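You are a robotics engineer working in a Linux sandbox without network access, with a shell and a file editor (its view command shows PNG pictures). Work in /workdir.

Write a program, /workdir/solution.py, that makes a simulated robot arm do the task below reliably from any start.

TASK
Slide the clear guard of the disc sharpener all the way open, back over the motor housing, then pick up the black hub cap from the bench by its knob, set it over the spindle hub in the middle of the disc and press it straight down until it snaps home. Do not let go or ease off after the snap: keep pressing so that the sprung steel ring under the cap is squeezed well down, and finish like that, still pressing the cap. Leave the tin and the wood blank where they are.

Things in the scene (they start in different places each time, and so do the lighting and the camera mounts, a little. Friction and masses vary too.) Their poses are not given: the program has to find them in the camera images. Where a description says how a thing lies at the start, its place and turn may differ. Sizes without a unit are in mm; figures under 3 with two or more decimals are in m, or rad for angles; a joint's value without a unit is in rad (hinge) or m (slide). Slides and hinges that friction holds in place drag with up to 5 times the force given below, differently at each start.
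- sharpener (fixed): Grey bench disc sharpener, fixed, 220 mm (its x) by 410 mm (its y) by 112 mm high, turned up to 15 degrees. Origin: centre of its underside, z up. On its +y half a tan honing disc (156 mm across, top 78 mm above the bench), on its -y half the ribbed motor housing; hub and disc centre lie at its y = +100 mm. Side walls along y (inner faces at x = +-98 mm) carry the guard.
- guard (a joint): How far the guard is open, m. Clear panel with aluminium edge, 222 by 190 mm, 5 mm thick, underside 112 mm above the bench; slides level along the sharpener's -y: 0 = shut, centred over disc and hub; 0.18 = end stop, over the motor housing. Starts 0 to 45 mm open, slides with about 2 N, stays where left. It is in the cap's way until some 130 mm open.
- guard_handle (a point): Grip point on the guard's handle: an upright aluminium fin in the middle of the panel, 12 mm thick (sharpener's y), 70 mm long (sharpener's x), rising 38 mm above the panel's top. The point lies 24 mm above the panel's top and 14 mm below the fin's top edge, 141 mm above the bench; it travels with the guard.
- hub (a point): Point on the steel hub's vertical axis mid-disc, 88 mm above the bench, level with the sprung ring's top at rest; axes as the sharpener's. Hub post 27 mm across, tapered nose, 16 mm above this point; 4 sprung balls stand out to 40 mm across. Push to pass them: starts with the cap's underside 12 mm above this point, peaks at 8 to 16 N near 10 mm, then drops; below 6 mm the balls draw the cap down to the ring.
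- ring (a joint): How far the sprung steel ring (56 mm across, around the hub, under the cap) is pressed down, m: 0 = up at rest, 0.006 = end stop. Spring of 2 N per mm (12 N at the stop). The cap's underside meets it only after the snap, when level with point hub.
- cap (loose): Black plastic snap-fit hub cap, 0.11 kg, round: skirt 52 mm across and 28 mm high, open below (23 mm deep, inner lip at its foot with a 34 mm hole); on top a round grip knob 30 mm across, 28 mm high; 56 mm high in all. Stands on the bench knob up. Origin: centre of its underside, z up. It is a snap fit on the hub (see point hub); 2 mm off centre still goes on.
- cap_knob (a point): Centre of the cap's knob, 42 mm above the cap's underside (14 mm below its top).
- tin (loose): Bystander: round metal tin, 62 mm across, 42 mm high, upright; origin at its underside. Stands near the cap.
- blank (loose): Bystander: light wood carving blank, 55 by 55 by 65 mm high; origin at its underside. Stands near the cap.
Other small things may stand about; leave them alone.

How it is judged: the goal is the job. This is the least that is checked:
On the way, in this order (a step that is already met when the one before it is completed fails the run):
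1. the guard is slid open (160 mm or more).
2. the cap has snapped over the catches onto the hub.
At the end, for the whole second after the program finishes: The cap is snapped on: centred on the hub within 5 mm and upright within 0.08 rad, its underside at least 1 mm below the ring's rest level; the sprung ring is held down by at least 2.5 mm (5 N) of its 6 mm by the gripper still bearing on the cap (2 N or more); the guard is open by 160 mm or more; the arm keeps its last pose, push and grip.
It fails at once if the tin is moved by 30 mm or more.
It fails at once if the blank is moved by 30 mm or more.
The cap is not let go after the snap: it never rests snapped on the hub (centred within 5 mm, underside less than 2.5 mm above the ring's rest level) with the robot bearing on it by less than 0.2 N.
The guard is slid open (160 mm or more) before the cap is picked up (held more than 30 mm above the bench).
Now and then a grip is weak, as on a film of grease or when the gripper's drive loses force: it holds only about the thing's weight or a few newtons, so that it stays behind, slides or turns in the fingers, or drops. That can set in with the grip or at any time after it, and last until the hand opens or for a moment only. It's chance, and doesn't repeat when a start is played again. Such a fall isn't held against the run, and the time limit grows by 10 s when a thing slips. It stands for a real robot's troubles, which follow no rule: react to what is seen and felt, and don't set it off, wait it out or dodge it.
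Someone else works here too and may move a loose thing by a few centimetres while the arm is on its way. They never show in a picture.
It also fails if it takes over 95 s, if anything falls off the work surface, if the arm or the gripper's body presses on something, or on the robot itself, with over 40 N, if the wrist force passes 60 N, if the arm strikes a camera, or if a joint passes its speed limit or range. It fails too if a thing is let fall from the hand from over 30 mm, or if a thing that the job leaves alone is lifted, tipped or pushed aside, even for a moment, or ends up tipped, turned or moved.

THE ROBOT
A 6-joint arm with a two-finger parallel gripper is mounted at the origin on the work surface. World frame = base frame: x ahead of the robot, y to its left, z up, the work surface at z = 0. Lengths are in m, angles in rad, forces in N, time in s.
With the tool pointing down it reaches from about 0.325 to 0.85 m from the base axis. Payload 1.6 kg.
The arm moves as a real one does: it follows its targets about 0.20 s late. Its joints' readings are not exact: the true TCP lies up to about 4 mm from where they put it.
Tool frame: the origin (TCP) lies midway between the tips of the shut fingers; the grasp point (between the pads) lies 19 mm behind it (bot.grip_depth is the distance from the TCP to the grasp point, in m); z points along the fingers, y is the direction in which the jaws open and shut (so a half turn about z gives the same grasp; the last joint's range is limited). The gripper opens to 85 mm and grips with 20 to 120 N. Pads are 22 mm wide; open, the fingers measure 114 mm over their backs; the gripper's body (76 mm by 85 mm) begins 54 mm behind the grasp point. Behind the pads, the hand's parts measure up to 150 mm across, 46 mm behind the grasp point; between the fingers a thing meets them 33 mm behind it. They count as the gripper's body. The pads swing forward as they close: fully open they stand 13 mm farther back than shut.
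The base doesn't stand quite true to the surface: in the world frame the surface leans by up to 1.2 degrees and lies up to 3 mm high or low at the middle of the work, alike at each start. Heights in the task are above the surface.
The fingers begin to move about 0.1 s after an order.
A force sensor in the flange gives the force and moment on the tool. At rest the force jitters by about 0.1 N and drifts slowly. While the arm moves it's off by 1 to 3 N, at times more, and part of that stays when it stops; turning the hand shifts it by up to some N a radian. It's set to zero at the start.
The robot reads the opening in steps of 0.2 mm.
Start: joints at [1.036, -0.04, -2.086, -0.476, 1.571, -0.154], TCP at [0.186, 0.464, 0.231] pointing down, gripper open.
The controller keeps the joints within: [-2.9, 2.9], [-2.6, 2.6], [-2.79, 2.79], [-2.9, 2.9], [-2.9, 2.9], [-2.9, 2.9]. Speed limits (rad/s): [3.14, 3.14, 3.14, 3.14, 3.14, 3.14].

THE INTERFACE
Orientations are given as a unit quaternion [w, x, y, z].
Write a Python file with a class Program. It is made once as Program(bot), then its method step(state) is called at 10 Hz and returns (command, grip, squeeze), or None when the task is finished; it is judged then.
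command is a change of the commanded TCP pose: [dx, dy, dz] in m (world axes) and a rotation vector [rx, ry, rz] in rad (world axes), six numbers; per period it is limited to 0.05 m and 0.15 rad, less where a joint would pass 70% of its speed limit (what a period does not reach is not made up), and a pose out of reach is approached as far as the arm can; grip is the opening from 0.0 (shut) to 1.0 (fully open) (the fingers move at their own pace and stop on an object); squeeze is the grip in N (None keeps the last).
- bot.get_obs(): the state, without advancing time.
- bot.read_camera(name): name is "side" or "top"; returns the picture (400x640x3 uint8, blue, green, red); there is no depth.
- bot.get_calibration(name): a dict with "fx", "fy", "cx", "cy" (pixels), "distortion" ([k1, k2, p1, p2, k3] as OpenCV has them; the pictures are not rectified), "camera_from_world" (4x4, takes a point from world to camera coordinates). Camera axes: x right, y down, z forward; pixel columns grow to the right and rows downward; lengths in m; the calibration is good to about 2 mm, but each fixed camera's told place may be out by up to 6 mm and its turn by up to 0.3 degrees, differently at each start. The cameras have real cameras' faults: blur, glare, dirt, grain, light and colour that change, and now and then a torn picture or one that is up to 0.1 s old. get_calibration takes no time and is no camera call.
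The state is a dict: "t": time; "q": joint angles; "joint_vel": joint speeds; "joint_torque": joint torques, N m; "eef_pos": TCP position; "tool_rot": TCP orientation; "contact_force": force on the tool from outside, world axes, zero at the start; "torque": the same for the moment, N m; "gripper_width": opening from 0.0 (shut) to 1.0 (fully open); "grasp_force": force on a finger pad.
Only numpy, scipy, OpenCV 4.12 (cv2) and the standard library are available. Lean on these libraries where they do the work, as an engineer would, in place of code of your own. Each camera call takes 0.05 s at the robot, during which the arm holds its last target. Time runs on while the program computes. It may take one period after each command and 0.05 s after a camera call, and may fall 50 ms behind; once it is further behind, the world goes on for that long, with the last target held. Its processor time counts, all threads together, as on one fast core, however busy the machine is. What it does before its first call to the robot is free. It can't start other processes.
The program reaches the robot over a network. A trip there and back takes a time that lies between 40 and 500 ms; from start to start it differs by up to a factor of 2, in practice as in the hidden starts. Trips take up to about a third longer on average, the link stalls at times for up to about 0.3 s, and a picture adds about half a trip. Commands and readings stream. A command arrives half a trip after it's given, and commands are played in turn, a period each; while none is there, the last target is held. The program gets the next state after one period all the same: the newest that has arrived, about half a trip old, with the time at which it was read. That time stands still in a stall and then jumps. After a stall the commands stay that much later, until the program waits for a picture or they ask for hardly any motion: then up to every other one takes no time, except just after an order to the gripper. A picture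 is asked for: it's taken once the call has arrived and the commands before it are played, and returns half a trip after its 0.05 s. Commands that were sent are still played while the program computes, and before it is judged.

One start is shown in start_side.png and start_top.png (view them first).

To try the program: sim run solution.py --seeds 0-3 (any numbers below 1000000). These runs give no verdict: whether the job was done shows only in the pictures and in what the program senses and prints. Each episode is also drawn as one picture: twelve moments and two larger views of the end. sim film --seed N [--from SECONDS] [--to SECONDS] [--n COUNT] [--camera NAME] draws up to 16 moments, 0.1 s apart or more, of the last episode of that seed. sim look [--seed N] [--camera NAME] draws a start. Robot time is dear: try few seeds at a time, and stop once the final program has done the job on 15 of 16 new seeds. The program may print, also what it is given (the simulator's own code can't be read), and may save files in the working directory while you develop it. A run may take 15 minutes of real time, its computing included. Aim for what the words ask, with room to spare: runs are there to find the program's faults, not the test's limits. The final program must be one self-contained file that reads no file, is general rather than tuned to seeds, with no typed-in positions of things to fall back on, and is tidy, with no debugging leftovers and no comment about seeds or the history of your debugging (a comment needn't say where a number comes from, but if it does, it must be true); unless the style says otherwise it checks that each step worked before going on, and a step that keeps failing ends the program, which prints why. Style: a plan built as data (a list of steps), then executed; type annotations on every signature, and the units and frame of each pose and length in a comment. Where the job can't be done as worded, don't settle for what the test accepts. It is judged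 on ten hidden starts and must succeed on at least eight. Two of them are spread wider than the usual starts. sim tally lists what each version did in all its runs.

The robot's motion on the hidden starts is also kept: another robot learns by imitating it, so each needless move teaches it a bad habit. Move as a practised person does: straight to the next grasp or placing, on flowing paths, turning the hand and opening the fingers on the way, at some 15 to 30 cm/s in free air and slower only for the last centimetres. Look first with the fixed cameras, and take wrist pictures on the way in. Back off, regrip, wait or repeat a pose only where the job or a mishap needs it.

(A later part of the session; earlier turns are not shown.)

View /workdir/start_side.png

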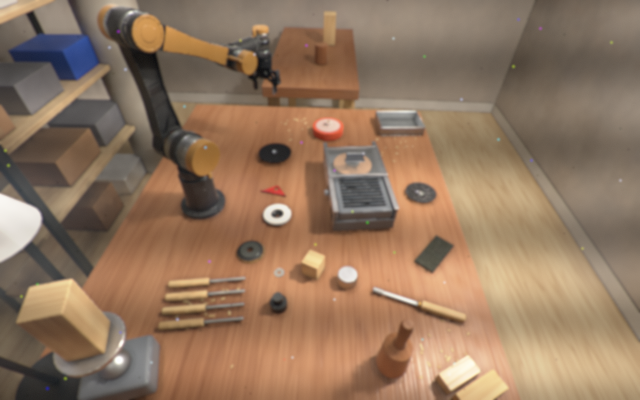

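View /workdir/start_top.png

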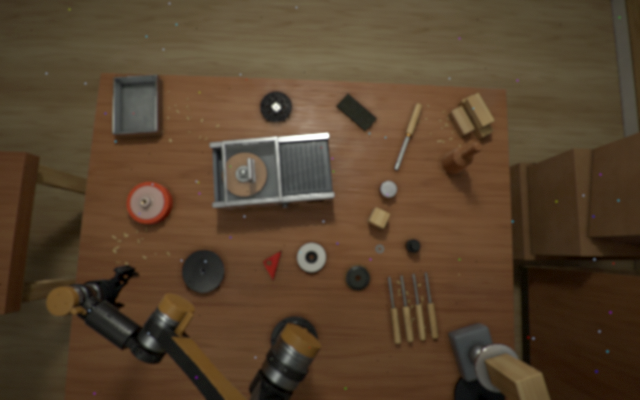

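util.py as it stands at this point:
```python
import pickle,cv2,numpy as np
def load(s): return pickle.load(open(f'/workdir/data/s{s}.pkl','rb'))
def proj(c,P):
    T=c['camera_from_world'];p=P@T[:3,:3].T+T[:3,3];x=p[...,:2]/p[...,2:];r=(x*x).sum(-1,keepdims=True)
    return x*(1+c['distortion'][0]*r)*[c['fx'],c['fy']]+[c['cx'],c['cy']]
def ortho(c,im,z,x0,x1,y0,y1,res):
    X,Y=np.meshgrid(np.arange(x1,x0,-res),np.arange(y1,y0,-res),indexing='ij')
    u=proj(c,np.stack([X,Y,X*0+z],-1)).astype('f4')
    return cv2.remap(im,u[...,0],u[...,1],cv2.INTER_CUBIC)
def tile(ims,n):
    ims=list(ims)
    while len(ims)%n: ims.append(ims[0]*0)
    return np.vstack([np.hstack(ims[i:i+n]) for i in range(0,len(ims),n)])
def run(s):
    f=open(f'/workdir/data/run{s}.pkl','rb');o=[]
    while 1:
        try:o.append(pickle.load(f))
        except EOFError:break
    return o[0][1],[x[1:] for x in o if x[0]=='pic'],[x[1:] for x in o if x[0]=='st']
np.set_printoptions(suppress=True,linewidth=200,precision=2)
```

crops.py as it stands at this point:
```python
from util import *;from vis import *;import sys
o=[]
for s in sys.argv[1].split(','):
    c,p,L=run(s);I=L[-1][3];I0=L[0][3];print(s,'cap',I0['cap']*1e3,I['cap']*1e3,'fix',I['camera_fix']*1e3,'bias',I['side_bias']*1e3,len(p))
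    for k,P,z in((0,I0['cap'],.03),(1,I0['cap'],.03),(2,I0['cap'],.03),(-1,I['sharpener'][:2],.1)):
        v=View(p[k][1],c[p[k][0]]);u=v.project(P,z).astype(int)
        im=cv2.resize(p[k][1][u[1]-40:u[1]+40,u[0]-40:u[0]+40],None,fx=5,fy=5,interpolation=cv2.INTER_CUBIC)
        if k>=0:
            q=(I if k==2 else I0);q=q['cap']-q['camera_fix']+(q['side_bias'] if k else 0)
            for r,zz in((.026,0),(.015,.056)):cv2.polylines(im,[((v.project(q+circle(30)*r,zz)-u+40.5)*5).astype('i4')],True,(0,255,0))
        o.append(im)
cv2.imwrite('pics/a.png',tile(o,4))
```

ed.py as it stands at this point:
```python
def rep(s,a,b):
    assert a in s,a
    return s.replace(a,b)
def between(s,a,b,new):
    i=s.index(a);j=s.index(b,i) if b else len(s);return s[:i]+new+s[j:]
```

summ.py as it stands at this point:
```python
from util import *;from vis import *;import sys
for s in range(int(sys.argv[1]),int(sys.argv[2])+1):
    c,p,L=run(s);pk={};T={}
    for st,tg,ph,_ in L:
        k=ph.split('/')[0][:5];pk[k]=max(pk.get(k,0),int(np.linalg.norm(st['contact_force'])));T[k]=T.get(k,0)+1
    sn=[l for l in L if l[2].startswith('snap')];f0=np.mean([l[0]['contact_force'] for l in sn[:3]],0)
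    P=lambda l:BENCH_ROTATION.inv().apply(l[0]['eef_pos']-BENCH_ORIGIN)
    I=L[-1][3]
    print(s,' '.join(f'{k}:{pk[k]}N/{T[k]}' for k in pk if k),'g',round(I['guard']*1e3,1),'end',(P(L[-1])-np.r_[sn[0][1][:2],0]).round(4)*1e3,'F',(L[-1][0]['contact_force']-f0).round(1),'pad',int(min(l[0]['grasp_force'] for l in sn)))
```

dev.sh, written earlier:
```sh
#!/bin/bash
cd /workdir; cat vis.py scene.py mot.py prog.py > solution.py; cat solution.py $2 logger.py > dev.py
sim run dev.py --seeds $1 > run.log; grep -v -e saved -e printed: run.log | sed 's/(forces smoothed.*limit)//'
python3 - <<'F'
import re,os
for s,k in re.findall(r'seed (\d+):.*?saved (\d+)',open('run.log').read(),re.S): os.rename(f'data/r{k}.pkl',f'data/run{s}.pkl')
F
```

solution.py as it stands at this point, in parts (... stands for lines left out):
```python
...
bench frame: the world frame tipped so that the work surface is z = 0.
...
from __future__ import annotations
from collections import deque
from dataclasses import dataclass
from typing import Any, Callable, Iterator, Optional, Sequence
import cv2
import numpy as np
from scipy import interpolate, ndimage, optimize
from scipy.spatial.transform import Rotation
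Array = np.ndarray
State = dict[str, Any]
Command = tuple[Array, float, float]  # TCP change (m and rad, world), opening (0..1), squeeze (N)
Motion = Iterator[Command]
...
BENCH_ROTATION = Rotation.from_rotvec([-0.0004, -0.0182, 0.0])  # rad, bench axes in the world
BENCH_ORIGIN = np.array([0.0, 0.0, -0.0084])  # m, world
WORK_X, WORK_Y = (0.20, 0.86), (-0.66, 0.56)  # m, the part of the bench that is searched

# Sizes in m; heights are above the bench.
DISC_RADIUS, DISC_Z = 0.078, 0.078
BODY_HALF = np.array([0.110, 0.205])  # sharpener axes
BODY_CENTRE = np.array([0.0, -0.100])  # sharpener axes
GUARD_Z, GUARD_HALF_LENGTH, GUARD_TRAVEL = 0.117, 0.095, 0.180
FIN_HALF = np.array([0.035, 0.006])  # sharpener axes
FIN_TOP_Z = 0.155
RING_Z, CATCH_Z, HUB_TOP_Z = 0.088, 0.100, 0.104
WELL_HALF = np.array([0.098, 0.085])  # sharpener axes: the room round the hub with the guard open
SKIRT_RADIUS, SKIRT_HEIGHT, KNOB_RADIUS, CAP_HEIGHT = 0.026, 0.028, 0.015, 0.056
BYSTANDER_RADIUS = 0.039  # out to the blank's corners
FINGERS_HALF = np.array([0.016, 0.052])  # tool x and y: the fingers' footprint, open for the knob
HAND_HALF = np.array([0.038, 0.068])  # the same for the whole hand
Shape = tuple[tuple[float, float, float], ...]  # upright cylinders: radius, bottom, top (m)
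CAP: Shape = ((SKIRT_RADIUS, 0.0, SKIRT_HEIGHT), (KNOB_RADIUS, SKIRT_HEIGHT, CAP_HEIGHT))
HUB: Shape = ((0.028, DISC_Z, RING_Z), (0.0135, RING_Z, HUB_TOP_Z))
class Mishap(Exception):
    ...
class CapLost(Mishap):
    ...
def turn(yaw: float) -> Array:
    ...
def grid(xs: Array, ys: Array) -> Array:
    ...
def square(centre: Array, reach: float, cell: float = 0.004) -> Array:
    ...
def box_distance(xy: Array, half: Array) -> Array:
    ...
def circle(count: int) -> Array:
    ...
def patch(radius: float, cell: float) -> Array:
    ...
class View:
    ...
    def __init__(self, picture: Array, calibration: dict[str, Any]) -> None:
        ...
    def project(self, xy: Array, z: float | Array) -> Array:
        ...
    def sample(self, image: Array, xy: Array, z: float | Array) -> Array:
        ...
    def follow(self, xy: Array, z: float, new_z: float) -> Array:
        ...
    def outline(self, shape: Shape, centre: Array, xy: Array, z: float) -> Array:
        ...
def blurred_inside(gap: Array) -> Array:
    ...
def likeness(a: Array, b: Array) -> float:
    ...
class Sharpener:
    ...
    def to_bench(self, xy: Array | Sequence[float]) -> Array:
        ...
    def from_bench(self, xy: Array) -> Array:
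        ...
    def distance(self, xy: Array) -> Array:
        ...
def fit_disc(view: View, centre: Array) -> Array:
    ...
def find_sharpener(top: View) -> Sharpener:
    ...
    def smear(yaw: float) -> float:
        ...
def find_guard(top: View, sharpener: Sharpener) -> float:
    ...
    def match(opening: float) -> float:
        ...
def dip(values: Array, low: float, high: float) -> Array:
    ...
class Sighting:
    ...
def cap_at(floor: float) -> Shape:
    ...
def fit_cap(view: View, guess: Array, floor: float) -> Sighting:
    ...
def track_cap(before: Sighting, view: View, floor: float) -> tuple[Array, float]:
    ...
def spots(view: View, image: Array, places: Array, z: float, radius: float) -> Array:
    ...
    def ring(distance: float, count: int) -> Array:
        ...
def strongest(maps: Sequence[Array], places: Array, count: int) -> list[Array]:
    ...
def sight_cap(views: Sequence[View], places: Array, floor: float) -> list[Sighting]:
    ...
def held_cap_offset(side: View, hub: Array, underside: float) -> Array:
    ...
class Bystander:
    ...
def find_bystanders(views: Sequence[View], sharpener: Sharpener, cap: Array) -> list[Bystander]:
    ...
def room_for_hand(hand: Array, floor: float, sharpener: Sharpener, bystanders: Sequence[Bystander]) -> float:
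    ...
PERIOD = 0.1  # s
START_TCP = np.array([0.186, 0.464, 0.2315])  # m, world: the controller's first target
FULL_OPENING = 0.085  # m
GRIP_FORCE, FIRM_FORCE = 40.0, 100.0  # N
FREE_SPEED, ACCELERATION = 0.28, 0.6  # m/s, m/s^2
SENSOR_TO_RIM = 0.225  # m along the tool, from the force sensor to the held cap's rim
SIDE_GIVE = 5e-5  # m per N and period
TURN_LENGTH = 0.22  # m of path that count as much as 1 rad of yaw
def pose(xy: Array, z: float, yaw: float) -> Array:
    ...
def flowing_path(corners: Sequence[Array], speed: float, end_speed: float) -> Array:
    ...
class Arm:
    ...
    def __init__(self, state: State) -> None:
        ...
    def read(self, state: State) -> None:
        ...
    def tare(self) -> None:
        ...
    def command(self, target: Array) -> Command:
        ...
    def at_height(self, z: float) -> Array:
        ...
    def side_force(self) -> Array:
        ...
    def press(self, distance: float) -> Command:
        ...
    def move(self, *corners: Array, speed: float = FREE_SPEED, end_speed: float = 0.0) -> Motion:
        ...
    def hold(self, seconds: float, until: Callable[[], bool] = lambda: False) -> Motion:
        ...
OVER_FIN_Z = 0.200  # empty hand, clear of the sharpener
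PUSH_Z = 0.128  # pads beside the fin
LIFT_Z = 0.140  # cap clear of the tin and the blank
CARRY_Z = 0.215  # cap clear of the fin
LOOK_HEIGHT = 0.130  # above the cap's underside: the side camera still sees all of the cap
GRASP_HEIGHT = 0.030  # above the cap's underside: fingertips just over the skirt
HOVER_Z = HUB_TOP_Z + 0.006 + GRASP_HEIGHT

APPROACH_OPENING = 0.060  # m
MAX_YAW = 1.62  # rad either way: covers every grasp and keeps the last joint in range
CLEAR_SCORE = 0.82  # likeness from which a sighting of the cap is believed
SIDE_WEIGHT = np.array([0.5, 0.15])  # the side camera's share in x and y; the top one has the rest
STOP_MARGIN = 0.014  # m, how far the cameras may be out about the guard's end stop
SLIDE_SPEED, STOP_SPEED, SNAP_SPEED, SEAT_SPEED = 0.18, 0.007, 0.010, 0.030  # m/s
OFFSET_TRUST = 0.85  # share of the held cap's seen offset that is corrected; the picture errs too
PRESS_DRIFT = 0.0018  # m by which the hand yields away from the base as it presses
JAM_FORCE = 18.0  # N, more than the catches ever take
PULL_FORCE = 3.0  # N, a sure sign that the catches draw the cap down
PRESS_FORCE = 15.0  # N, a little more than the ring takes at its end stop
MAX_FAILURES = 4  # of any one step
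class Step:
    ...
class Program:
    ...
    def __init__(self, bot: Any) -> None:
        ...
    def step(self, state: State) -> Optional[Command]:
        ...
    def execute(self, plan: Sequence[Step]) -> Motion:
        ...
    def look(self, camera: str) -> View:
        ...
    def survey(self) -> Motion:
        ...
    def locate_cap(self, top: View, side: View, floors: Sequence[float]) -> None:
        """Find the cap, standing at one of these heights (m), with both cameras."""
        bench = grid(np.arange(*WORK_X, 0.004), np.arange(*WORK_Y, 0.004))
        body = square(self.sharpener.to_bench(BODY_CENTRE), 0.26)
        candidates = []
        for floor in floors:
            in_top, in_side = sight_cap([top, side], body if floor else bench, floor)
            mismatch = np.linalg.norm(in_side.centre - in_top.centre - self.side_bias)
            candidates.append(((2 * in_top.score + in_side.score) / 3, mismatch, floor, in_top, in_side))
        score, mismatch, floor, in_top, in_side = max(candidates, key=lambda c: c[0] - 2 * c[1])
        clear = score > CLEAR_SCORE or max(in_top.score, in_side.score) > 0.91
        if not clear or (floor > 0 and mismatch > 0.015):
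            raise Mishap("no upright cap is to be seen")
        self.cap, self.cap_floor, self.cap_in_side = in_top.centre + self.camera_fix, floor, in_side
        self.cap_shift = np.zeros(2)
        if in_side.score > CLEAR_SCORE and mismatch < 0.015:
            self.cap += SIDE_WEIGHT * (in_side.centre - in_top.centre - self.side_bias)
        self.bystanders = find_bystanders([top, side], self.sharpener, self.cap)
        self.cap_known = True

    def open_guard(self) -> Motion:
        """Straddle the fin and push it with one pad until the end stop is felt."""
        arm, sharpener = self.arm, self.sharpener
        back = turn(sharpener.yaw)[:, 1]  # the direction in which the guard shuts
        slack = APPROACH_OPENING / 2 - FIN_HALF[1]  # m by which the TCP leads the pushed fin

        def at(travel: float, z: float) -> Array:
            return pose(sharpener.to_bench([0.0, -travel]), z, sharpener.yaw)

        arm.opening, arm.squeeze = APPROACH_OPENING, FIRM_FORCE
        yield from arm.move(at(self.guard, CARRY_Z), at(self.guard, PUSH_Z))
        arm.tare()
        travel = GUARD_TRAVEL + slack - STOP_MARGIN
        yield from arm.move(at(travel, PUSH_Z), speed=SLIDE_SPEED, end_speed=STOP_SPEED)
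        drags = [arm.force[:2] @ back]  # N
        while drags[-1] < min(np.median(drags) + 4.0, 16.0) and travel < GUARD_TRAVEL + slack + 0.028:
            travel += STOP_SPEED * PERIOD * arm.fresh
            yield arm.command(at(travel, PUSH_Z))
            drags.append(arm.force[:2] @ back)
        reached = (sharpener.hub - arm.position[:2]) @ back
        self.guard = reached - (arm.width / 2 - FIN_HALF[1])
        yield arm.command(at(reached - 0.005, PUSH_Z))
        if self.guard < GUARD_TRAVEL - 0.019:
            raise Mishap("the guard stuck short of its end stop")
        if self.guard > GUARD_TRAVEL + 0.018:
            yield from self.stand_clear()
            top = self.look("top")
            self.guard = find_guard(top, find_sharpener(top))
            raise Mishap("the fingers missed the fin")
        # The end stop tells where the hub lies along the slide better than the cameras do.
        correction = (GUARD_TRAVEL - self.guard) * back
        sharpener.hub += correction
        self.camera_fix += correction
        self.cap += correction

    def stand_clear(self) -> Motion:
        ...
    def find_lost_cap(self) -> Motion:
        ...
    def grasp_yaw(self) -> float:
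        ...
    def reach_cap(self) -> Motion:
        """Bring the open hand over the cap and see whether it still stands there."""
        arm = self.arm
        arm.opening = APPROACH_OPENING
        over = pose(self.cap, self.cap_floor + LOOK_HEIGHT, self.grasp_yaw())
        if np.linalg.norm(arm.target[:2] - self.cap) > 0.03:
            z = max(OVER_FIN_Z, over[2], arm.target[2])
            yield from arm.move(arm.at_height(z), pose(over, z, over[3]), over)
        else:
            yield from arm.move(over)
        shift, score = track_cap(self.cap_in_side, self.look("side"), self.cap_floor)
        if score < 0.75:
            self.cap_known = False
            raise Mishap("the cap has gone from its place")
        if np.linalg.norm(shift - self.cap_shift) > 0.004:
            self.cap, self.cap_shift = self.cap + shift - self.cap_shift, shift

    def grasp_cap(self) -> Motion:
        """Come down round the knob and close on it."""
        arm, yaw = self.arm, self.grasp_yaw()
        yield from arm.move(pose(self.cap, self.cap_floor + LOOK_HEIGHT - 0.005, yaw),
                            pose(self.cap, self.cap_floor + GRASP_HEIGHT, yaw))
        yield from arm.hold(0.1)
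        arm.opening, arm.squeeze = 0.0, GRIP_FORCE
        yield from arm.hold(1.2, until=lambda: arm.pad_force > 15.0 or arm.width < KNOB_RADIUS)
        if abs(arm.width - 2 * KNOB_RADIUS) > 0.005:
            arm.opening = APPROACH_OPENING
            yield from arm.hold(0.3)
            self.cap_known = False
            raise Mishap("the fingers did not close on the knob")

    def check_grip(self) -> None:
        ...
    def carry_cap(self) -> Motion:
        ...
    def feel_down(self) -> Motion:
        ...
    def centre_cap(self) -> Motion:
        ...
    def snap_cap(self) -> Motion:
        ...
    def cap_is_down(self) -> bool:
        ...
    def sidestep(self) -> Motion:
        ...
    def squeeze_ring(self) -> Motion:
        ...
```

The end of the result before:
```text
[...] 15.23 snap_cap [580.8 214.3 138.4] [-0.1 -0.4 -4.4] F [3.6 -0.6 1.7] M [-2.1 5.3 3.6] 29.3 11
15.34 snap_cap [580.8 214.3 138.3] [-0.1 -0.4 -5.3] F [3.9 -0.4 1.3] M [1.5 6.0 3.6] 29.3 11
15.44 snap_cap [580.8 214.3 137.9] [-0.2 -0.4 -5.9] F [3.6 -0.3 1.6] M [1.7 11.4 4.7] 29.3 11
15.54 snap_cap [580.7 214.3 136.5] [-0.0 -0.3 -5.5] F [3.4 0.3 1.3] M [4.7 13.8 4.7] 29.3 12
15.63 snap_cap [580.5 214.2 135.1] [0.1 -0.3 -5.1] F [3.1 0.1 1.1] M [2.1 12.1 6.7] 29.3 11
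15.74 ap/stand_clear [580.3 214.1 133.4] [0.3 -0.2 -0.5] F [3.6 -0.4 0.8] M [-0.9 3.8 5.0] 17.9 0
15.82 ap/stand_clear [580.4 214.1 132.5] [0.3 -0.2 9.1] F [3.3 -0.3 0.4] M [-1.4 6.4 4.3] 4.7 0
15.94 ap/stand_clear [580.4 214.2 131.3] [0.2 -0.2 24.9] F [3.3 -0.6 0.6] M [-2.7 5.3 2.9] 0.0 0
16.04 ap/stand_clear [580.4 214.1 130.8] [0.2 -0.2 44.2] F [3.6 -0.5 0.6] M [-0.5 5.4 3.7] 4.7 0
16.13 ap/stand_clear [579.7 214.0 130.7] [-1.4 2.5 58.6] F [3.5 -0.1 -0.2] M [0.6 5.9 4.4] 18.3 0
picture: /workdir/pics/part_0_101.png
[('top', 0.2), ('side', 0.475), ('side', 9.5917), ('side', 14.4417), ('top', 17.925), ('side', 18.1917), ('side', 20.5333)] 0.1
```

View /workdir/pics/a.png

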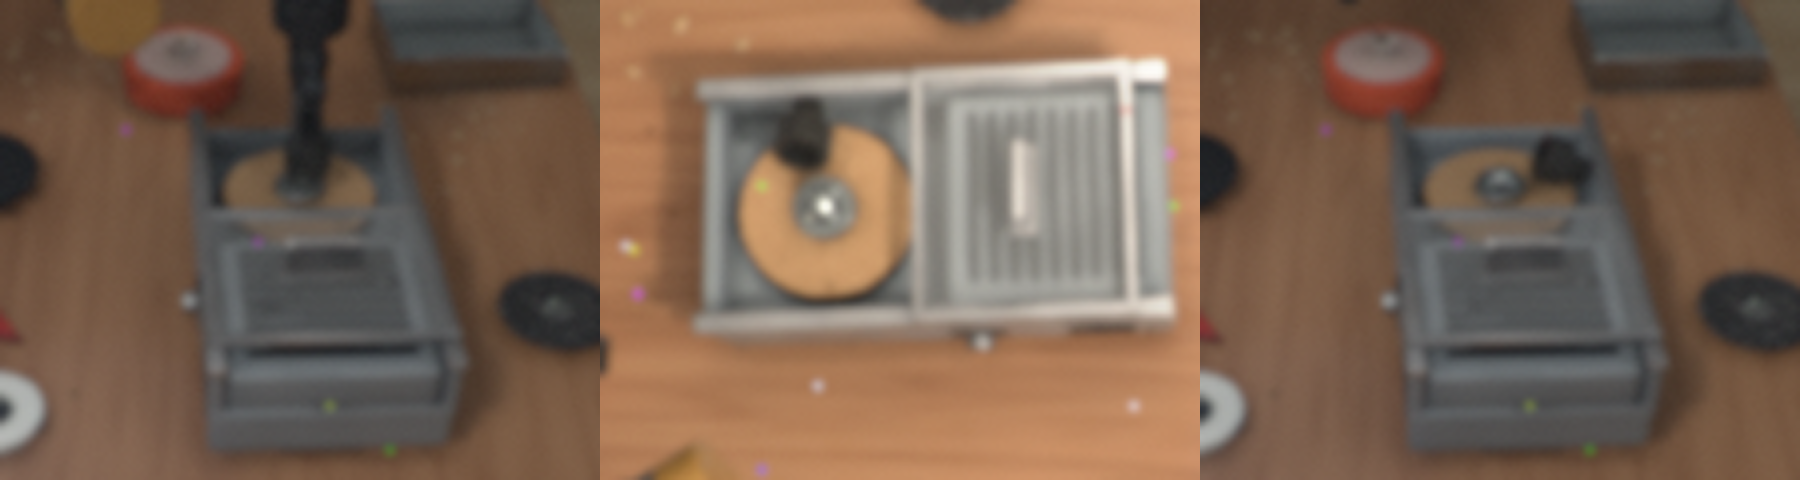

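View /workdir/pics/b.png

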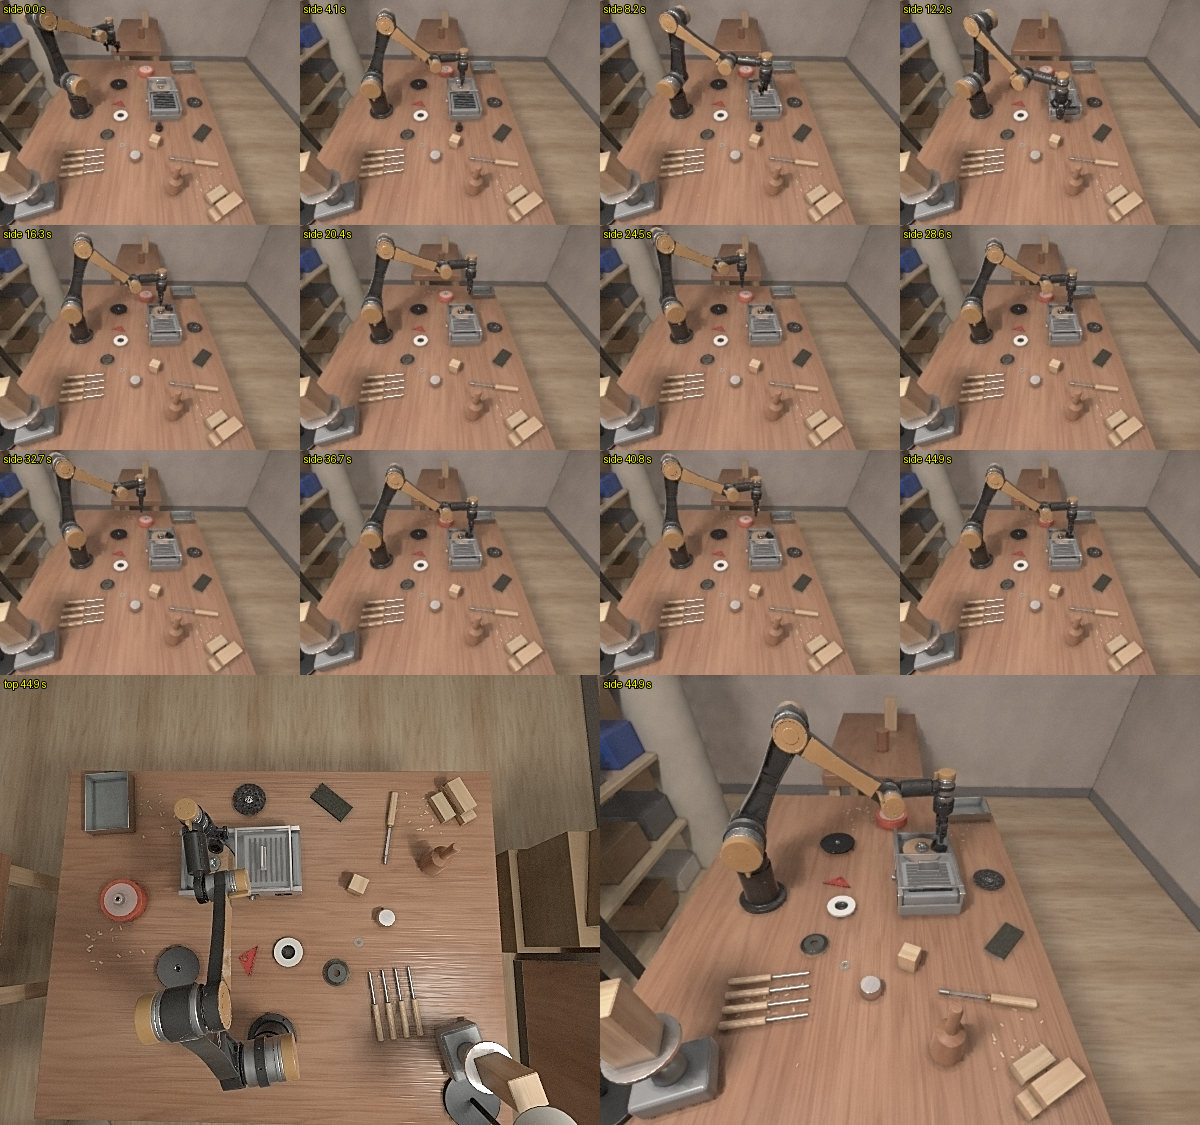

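```bash
cd /workdir; cat > t5.py <<'E'
from util import *;from solution import *;import sys
R=[]
for s in eval(sys.argv[1]):
    c,p,L=run(s);cr=[l for l in L if l[2].startswith('carry')][0];I=cr[3];v=View(p[3][1],c['side'])
    off=held_cap_offset(v,I['hub_in_side'],.11)[0]*1e3;gy=cr[1][3];d=gy-I['sharpener'][2]
    G=[l for l in L if l[2].startswith('grasp') and l[0]['t']<cr[0]['t']];m0=G[-4][0]['torque'];ax=np.array([np.cos(gy),np.sin(gy)])
    V=[View(x[1],c[x[0]]) for x in p[:2]];C=sight_cap(V,grid(np.arange(*WORK_X,.004),np.arange(*WORK_Y,.004)),0)
    print(s,'turn',round(np.degrees(d)),'off',round(off,1),'corr',round(180-I['guard']*1e3,1),'side-top cap',((C[1].centre-C[0].centre)*1e3).round(1),'disc',(I['side_bias']*1e3).round(1),'cap-est y~',round(off/np.sin(d),1) if abs(d)>.6 else None,[(round(l[0]['gripper_width']*85),round((l[0]['torque']-m0)[:2]@ax*100)) for l in G[-2:]])
E
python3 t5.py "[0,4]+list(range(5,19))+list(range(100,108))"
```

```text
0 turn 5 off 1.8 corr 2.3 side-top cap [-8.1 -2.1] disc [-8.8 -5. ] cap-est y~ None [(52, 1), (38, 0)]
4 turn 0 off 2.6 corr 7.5 side-top cap [ 2.4 -5.2] disc [-0.2 -2.1] cap-est y~ None [(57, 1), (41, -29)]
5 turn 20 off 1.5 corr 3.6 side-top cap [ 0.9 -0.6] disc [-4.9  2. ] cap-est y~ None [(59, 8), (42, 3)]
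6 turn 0 off -1.6 corr 3.7 side-top cap [0.9 3.6] disc [ 6.9 -1.1] cap-est y~ None [(47, -3), (33, -1)]
7 turn 0 off 0.2 corr 5.5 side-top cap [-0.8  0. ] disc [ 0.7 -0.6] cap-est y~ None [(58, -1), (42, 0)]
8 turn 0 off 0.5 corr 7.0 side-top cap [-0.6 -7.8] disc [ -2.  -10.6] cap-est y~ None [(54, 2), (44, 0)]
9 turn 0 off 0.7 corr 0.2 side-top cap [-12.4   0.9] disc [-13.1  -2.9] cap-est y~ None [(44, 1), (32, 1)]
10 turn 25 off -1.6 corr 2.7 side-top cap [-2.3  5.9] disc [-2.4 12.5] cap-est y~ None [(43, 2), (30, 50)]
11 turn -20 off 0.5 corr 4.6 side-top cap [ 5.2 -3.1] disc [6.7 0.5] cap-est y~ None [(55, -2), (43, -1)]
12 turn 0 off 2.4 corr 3.3 side-top cap [-5.4 -3.5] disc [-11.8  -8.7] cap-est y~ None [(49, 0), (37, -3)]
13 turn 0 off 1.0 corr -0.9 side-top cap [-7.6  0.4] disc [-9.7 -7.5] cap-est y~ None [(47, 1), (33, 7)]
14 turn -30 off 3.3 corr -1.2 side-top cap [  4.3 -14.6] disc [  0.5 -14.6] cap-est y~ None [(51, -1), (36, -1)]
15 turn 0 off 1.7 corr 2.7 side-top cap [-1.  -6.6] disc [ -0.3 -10.7] cap-est y~ None [(49, 0), (34, -30)]
16 turn 50 off -5.5 corr 10.4 side-top cap [ 4.7 -4.7] disc [ 2.6 -4.4] cap-est y~ -7.1 [(48, 1), (33, -15)]
17 turn 0 off 2.4 corr -1.1 side-top cap [ 3.3 -9.7] disc [  3.8 -11. ] cap-est y~ None [(51, -1), (34, -2)]
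18 turn 0 off 1.8 corr 1.8 side-top cap [-1.9  0.1] disc [-0.5  7.6] cap-est y~ None [(57, 1), (41, 1)]
100 turn 0 off 0.9 corr 12.8 side-top cap [-0.4  3.1] disc [-2.5 -7.3] cap-est y~ None [(51, 2), (39, 1)]
101 turn -90 off 7.1 corr 5.5 side-top cap [ -2.7 -11.6] disc [ -1.6 -11.3] cap-est y~ -7.1 [(59, 3), (41, 3)]
102 turn -65 off 7.3 corr 1.7 side-top cap [ -4.3 -20.8] disc [ -3.7 -21.4] cap-est y~ -8.1 [(51, -1), (36, 1)]
103 turn 0 off 0.7 corr -9.5 side-top cap [-11.8  -1.4] disc [-7.8 -0.1] cap-est y~ None [(55, -1), (43, -1)]
104 turn 10 off 2.6 corr 4.9 side-top cap [-0.7 -7.7] disc [-0.1 -5.2] cap-est y~ None [(57, -1), (39, -7)]
105 turn 0 off 7.7 corr -2.9 side-top cap [ -3.7 -16. ] disc [ -7.2 -16.2] cap-est y~ None [(49, 2), (33, -19)]
106 turn -15 off 0.1 corr 6.6 side-top cap [ 2.  -2.1] disc [  0.1 -11.2] cap-est y~ None [(58, 0), (41, -1)]
107 turn 0 off -4.8 corr 11.0 side-top cap [-6.4  4.4] disc [-4.8 -1.6] cap-est y~ None [(44, 2), (30, 40)]
```

```bash
cd /workdir; cat > inj.py <<'E'

_Q=Program
class Program(_Q):
    def execute(s,plan):
        for p in plan[:5]: yield from p.run()
        a=s.arm;est=s.cap-s.cap_shift;a.opening=.06;yield from a.hold(.3);yield from a.move(a.at_height(.14));yield from a.hold(.1)
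        d,sc=track_cap(s.cap_in_side,s.look('side'),0)
        print('RES y',round(s.cap[1],2),'yaw',round(np.degrees(a.target[3])),'corr',round(180-s.guard*1e3,1),'bias',(s.side_bias*1e3).round(),'shift',((d-s.cap_shift)*1e3).round(1),round(sc,2))
E
./dev.sh 20-27 inj.py | grep -e RES -e Err -e stopped -e upset
```

```text
  peaks : {'wrist_N': 21.32, 'joint_speed': 0.2}; upsets: ['cap was moved 26 mm at 7.7 s']
    RES y -0.22 yaw 11 corr 8.6 bias [  1. -10.] shift [-1.5  3. ] 0.87
    RES y -0.39 yaw -12 corr -1.9 bias [ -9. -19.] shift [ 0.  -1.5] 0.98
    RES y -0.36 yaw 4 corr 3.5 bias [-2.  6.] shift [0. 0.] 0.99
  peaks : {'wrist_N': 23.39, 'joint_speed': 0.52}; upsets: ['cap was moved 27 mm at 7.3 s']
    RES y -0.22 yaw 59 corr 9.0 bias [-10.  -4.] shift [-3.   1.5] 0.8
  peaks : {'wrist_N': 20.82, 'joint_speed': 0.19}; upsets: ['cap was moved 35 mm at 9.5 s']
    RES y -0.44 yaw 0 corr -1.0 bias [  4. -22.] shift [0.  1.5] 0.93
    RES y -0.21 yaw 71 corr 3.6 bias [10.  4.] shift [-9.  3.] 0.99
    RES y -0.52 yaw 5 corr 2.4 bias [  6. -10.] shift [-1.5  7.5] 0.78
  peaks : {'wrist_N': 21.44, 'joint_speed': 0.22}; upsets: ['cap was moved 32 mm at 8.5 s']
    RES y -0.3 yaw -5 corr 5.4 bias [-7. -3.] shift [0. 0.] 0.98
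```

```bash
cd /workdir; python3 - <<'E'
from util import *;from solution import *
o=[]
for s in list(range(20,28))+list(range(100,108)):
    c,p,L=run(s);V=[View(x[1],c[x[0]]) for x in p[:3]];C=sight_cap(V[:2],grid(np.arange(*WORK_X,.004),np.arange(*WORK_Y,.004)),0);d,sc=track_cap(C[1],V[2],0);print(s,[round(k.score,2) for k in C],d*1e3,round(np.linalg.norm(d)*1e3),round(sc,2))
E
python3 crops.py 20,23,26,105
```

View /workdir/pics/a.png

```text
20 [0.89, 0.92] [-16.5  18. ] 24 0.86
21 [0.93, 0.93] [0. 0.] 0 0.99
22 [0.94, 0.94] [0. 0.] 0 1.0
23 [0.95, 0.86] [22.5 13.5] 26 0.79
24 [0.92, 0.96] [-30.  -13.5] 33 0.97
25 [0.95, 0.93] [0. 0.] 0 1.0
26 [0.94, 0.91] [0. 0.] 0 0.8
27 [0.95, 0.94] [-27.   16.5] 32 0.98
100 [0.96, 0.96] [1.5 1.5] 2 0.95
101 [0.95, 0.91] [0. 0.] 0 1.0
102 [0.95, 0.91] [-24.    7.5] 25 0.95
103 [0.97, 0.93] [  0.  -19.5] 19 0.98
104 [0.92, 0.88] [0. 0.] 0 1.0
105 [0.96, 0.9] [22.5 19.5] 30 0.98
106 [0.95, 0.93] [0. 0.] 0 1.0
107 [0.92, 0.92] [0. 0.] 0 1.0
20 cap [ 512.93 -243.1 ] [ 496.34 -216.53] fix [0.32 7.01] bias [  0.8  -10.46] 4
23 cap [ 548.05 -237.86] [ 572.35 -215.5 ] fix [-3.4   8.33] bias [-10.39  -3.55] 4
26 cap [ 437.85 -518.81] [ 437.62 -516.38] fix [2.59 0.88] bias [  5.63 -10.3 ] 4
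105 cap [ 446.85 -228.72] [ 469.33 -212.1 ] fix [-3.62 -5.31] bias [ -7.19 -16.21] 4
```

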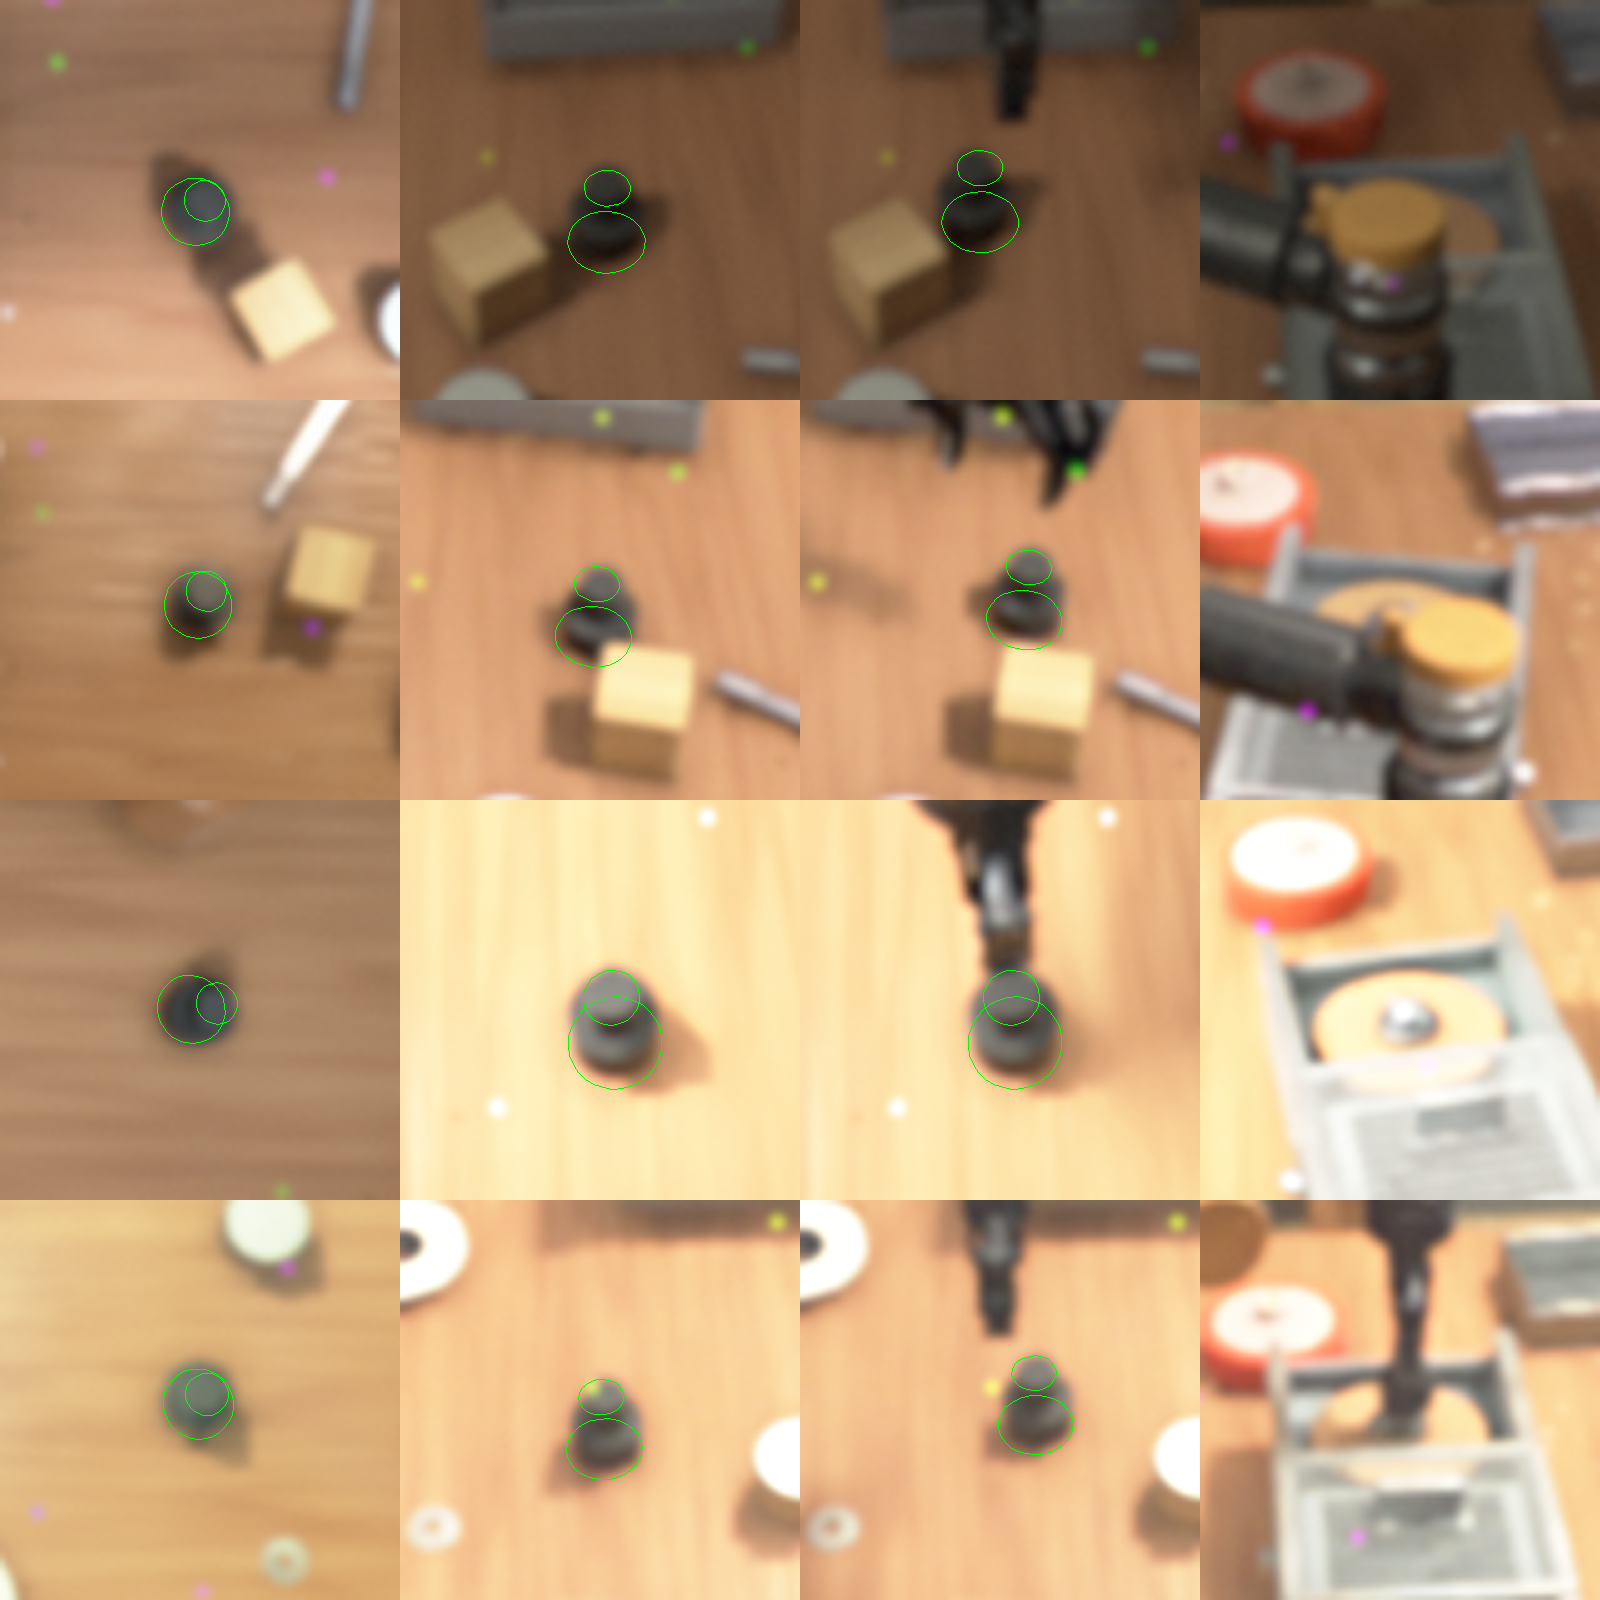

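```bash
cd /workdir; python3 - <<'E'
from ed import *
s=open('prog.py').read()
s=rep(s,"        self.camera_fix += correction\n        self.cap += correction\n","        self.camera_fix += FAR_SHARE * correction\n        self.cap += FAR_SHARE * correction\n")
s=rep(s,"STOP_MARGIN = ","FAR_SHARE = 0.4  # share of the cameras' error at the hub that also holds out on the bench\nSTOP_MARGIN = ")
s=rep(s,"        self.cap, self.cap_floor, self.cap_in_side = in_top.centre + self.camera_fix,","        fix = self.sharpener.hub - self.hub_in_side + self.side_bias if floor > 0 else self.camera_fix\n        self.cap, self.cap_floor, self.cap_in_side = in_top.centre + fix,")
s=rep(s,"        over = pose(self.cap, self.cap_floor + LOOK_HEIGHT, self.grasp_yaw())\n","""        # Stop short of the side camera's line of sight, so that the near finger does not hide the cap.
        sight = self.cap_in_side.view.follow(
            self.cap, self.cap_floor + CAP_HEIGHT, self.cap_floor + LOOK_HEIGHT) - self.cap  # m
        short = sight * max(0.0, 0.062 / np.linalg.norm(sight) - 1.0)  # m
        over = pose(self.cap - short, self.cap_floor + LOOK_HEIGHT, self.grasp_yaw())
""")
s=rep(s,"LOOK_HEIGHT - 0.005","LOOK_HEIGHT - 0.025");s=rep(s,"score < 0.75","score < 0.72")
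s=rep(s,"        body = square(self.sharpener.to_bench(BODY_CENTRE), 0.26)\n","""        areas = {0.0: bench,
                 DISC_Z: square(self.sharpener.hub, 0.11),
                 CATCH_Z: square(self.sharpener.hub, 0.05),
                 GUARD_Z: square(self.sharpener.to_bench([0.0, -GUARD_TRAVEL]), 0.15)}
""").replace("body if floor else bench","areas[floor]")
s=rep(s,"        if not clear or (floor > 0 and mismatch > 0.015):\n","""        off_hub = np.linalg.norm(in_side.centre - self.hub_in_side)  # m
        if not clear or (floor > 0 and mismatch > 0.015) or (floor == CATCH_Z and off_hub > 0.02):
""")
open('prog.py','w').write(s)
s=open('vis.py').read()
s=rep(s,"GUARD_Z, GUARD_HALF_LENGTH, GUARD_TRAVEL = 0.117, 0.095, 0.180","GUARD_Z, GUARD_TRAVEL = 0.117, 0.180");open('vis.py','w').write(s)
E
./dev.sh 200-207 |grep -v drawn; python3 summ.py 200 207;python3 t5.py "range(200,208)"|cut -c1-40; for n in $(grep -oE '\b[A-Z][A-Z_]{3,}\b' solution.py | sort | uniq -c | awk '$1==1{print $2}'); do echo unused $n; done
```

```text
seed 200: ran (22.27 s, 0.47 s of it while the program computed)
  peaks : {'wrist_N': 25.12, 'joint_speed': 0.47}
    Done: the cap is snapped on and pressed with 15 N.
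seed 201: ran (21.8 s, 0.54 s of it while the program computed)
  peaks : {'wrist_N': 15.88, 'joint_speed': 0.18}
    Done: the cap is snapped on and pressed with 16 N.
seed 202: ran (20.59 s, 0.79 s of it while the program computed)
  peaks : {'wrist_N': 17.64, 'joint_speed': 0.29}
    Done: the cap is snapped on and pressed with 17 N.
seed 203: ran (22.28 s, 0.63 s of it while the program computed)
  peaks : {'wrist_N': 28.18, 'joint_speed': 0.19}; upsets: ['cap was moved 23 mm at 11.0 s']
    Done: the cap is snapped on and pressed with 16 N.
seed 204: ran (18.91 s, 0.15 s of it while the program computed)
  peaks : {'wrist_N': 28.8, 'joint_speed': 0.4}
    Done: the cap is snapped on and pressed with 18 N.
seed 205: ran (20.76 s, 0.35 s of it while the program computed)
  peaks : {'wrist_N': 23.84, 'joint_speed': 0.26}; upsets: ['cap was moved 21 mm at 9.6 s']
    Done: the cap is snapped on and pressed with 16 N.
seed 206: ran (20.76 s, 0.49 s of it while the program computed)
  peaks : {'wrist_N': 22.57, 'joint_speed': 0.19}; upsets: ['cap was moved 22 mm at 10.0 s']
    Done: the cap is snapped on and pressed with 16 N.
seed 207: ran (19.12 s, 0.38 s of it while the program computed)
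  peaks : {'wrist_N': 15.49, 'joint_speed': 0.3}; upsets: ['cap was moved 16 mm at 4.1 s']
    Done: the cap is snapped on and pressed with 16 N.
8 run
200 open_:20N/58 reach:25N/21 grasp:8N/16 carry:3N/26 centr:2N/32 snap_:11N/26 squee:13N/12 g 174.1 end [  2.4   0.6 111.4] F [-3.2 -1.1 14.7] pad 30
201 open_:8N/65 reach:14N/27 grasp:2N/15 carry:5N/36 centr:2N/4 snap_:13N/26 squee:14N/13 g 178.9 end [  1.3   0.5 109.2] F [-4.4 -1.3 15.8] pad 39
202 open_:14N/64 reach:18N/25 grasp:2N/15 carry:6N/32 centr:2N/4 snap_:11N/23 squee:14N/11 g 178.3 end [  2.7   1.3 112.2] F [-3.7 -1.9 16.5] pad 39
203 open_:17N/76 reach:30N/21 grasp:4N/17 carry:7N/29 centr:3N/5 snap_:11N/25 squee:14N/13 g 184.1 end [  2.4   0.9 112.4] F [-4.4 -1.3 15.8] pad 39
204 open_:17N/59 reach:29N/23 grasp:1N/16 carry:7N/31 centr:1N/4 snap_:14N/21 squee:16N/6 g 173.2 end [  1.7   1.2 116.9] F [-6.  -0.9 17.5] pad 41
205 open_:9N/68 reach:21N/22 grasp:3N/16 carry:10N/30 centr:2N/4 snap_:14N/23 squee:15N/13 g 180.2 end [  1.9   0.8 112.5] F [-3.2 -1.5 16.2] pad 39
206 open_:18N/63 reach:23N/29 grasp:2N/16 carry:7N/37 centr:1N/3 snap_:13N/23 squee:15N/9 g 177.2 end [  2.2   1.2 112.3] F [-3.8 -1.  16.3] pad 39
207 open_:8N/60 reach:12N/23 grasp:4N/15 carry:7N/28 centr:2N/3 snap_:11N/22 squee:14N/13 g 178.2 end [  2.    1.5 112.6] F [-3.4 -0.6 15.6] pad 39
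200 turn 65 off 0.2 corr 5.9 side-top ca
201 turn 0 off 0.9 corr 1.1 side-top cap
202 turn -5 off 3.5 corr 1.7 side-top ca
203 turn -55 off 6.8 corr -4.1 side-top 
204 turn 55 off 3.5 corr 6.8 side-top ca
205 turn -75 off 0.2 corr -0.2 side-top 
206 turn 0 off -3.1 corr 2.8 side-top ca
207 turn -90 off -2.8 corr 1.8 side-top 
unused BORDER_REPLICATE
unused INTER_CUBIC
```

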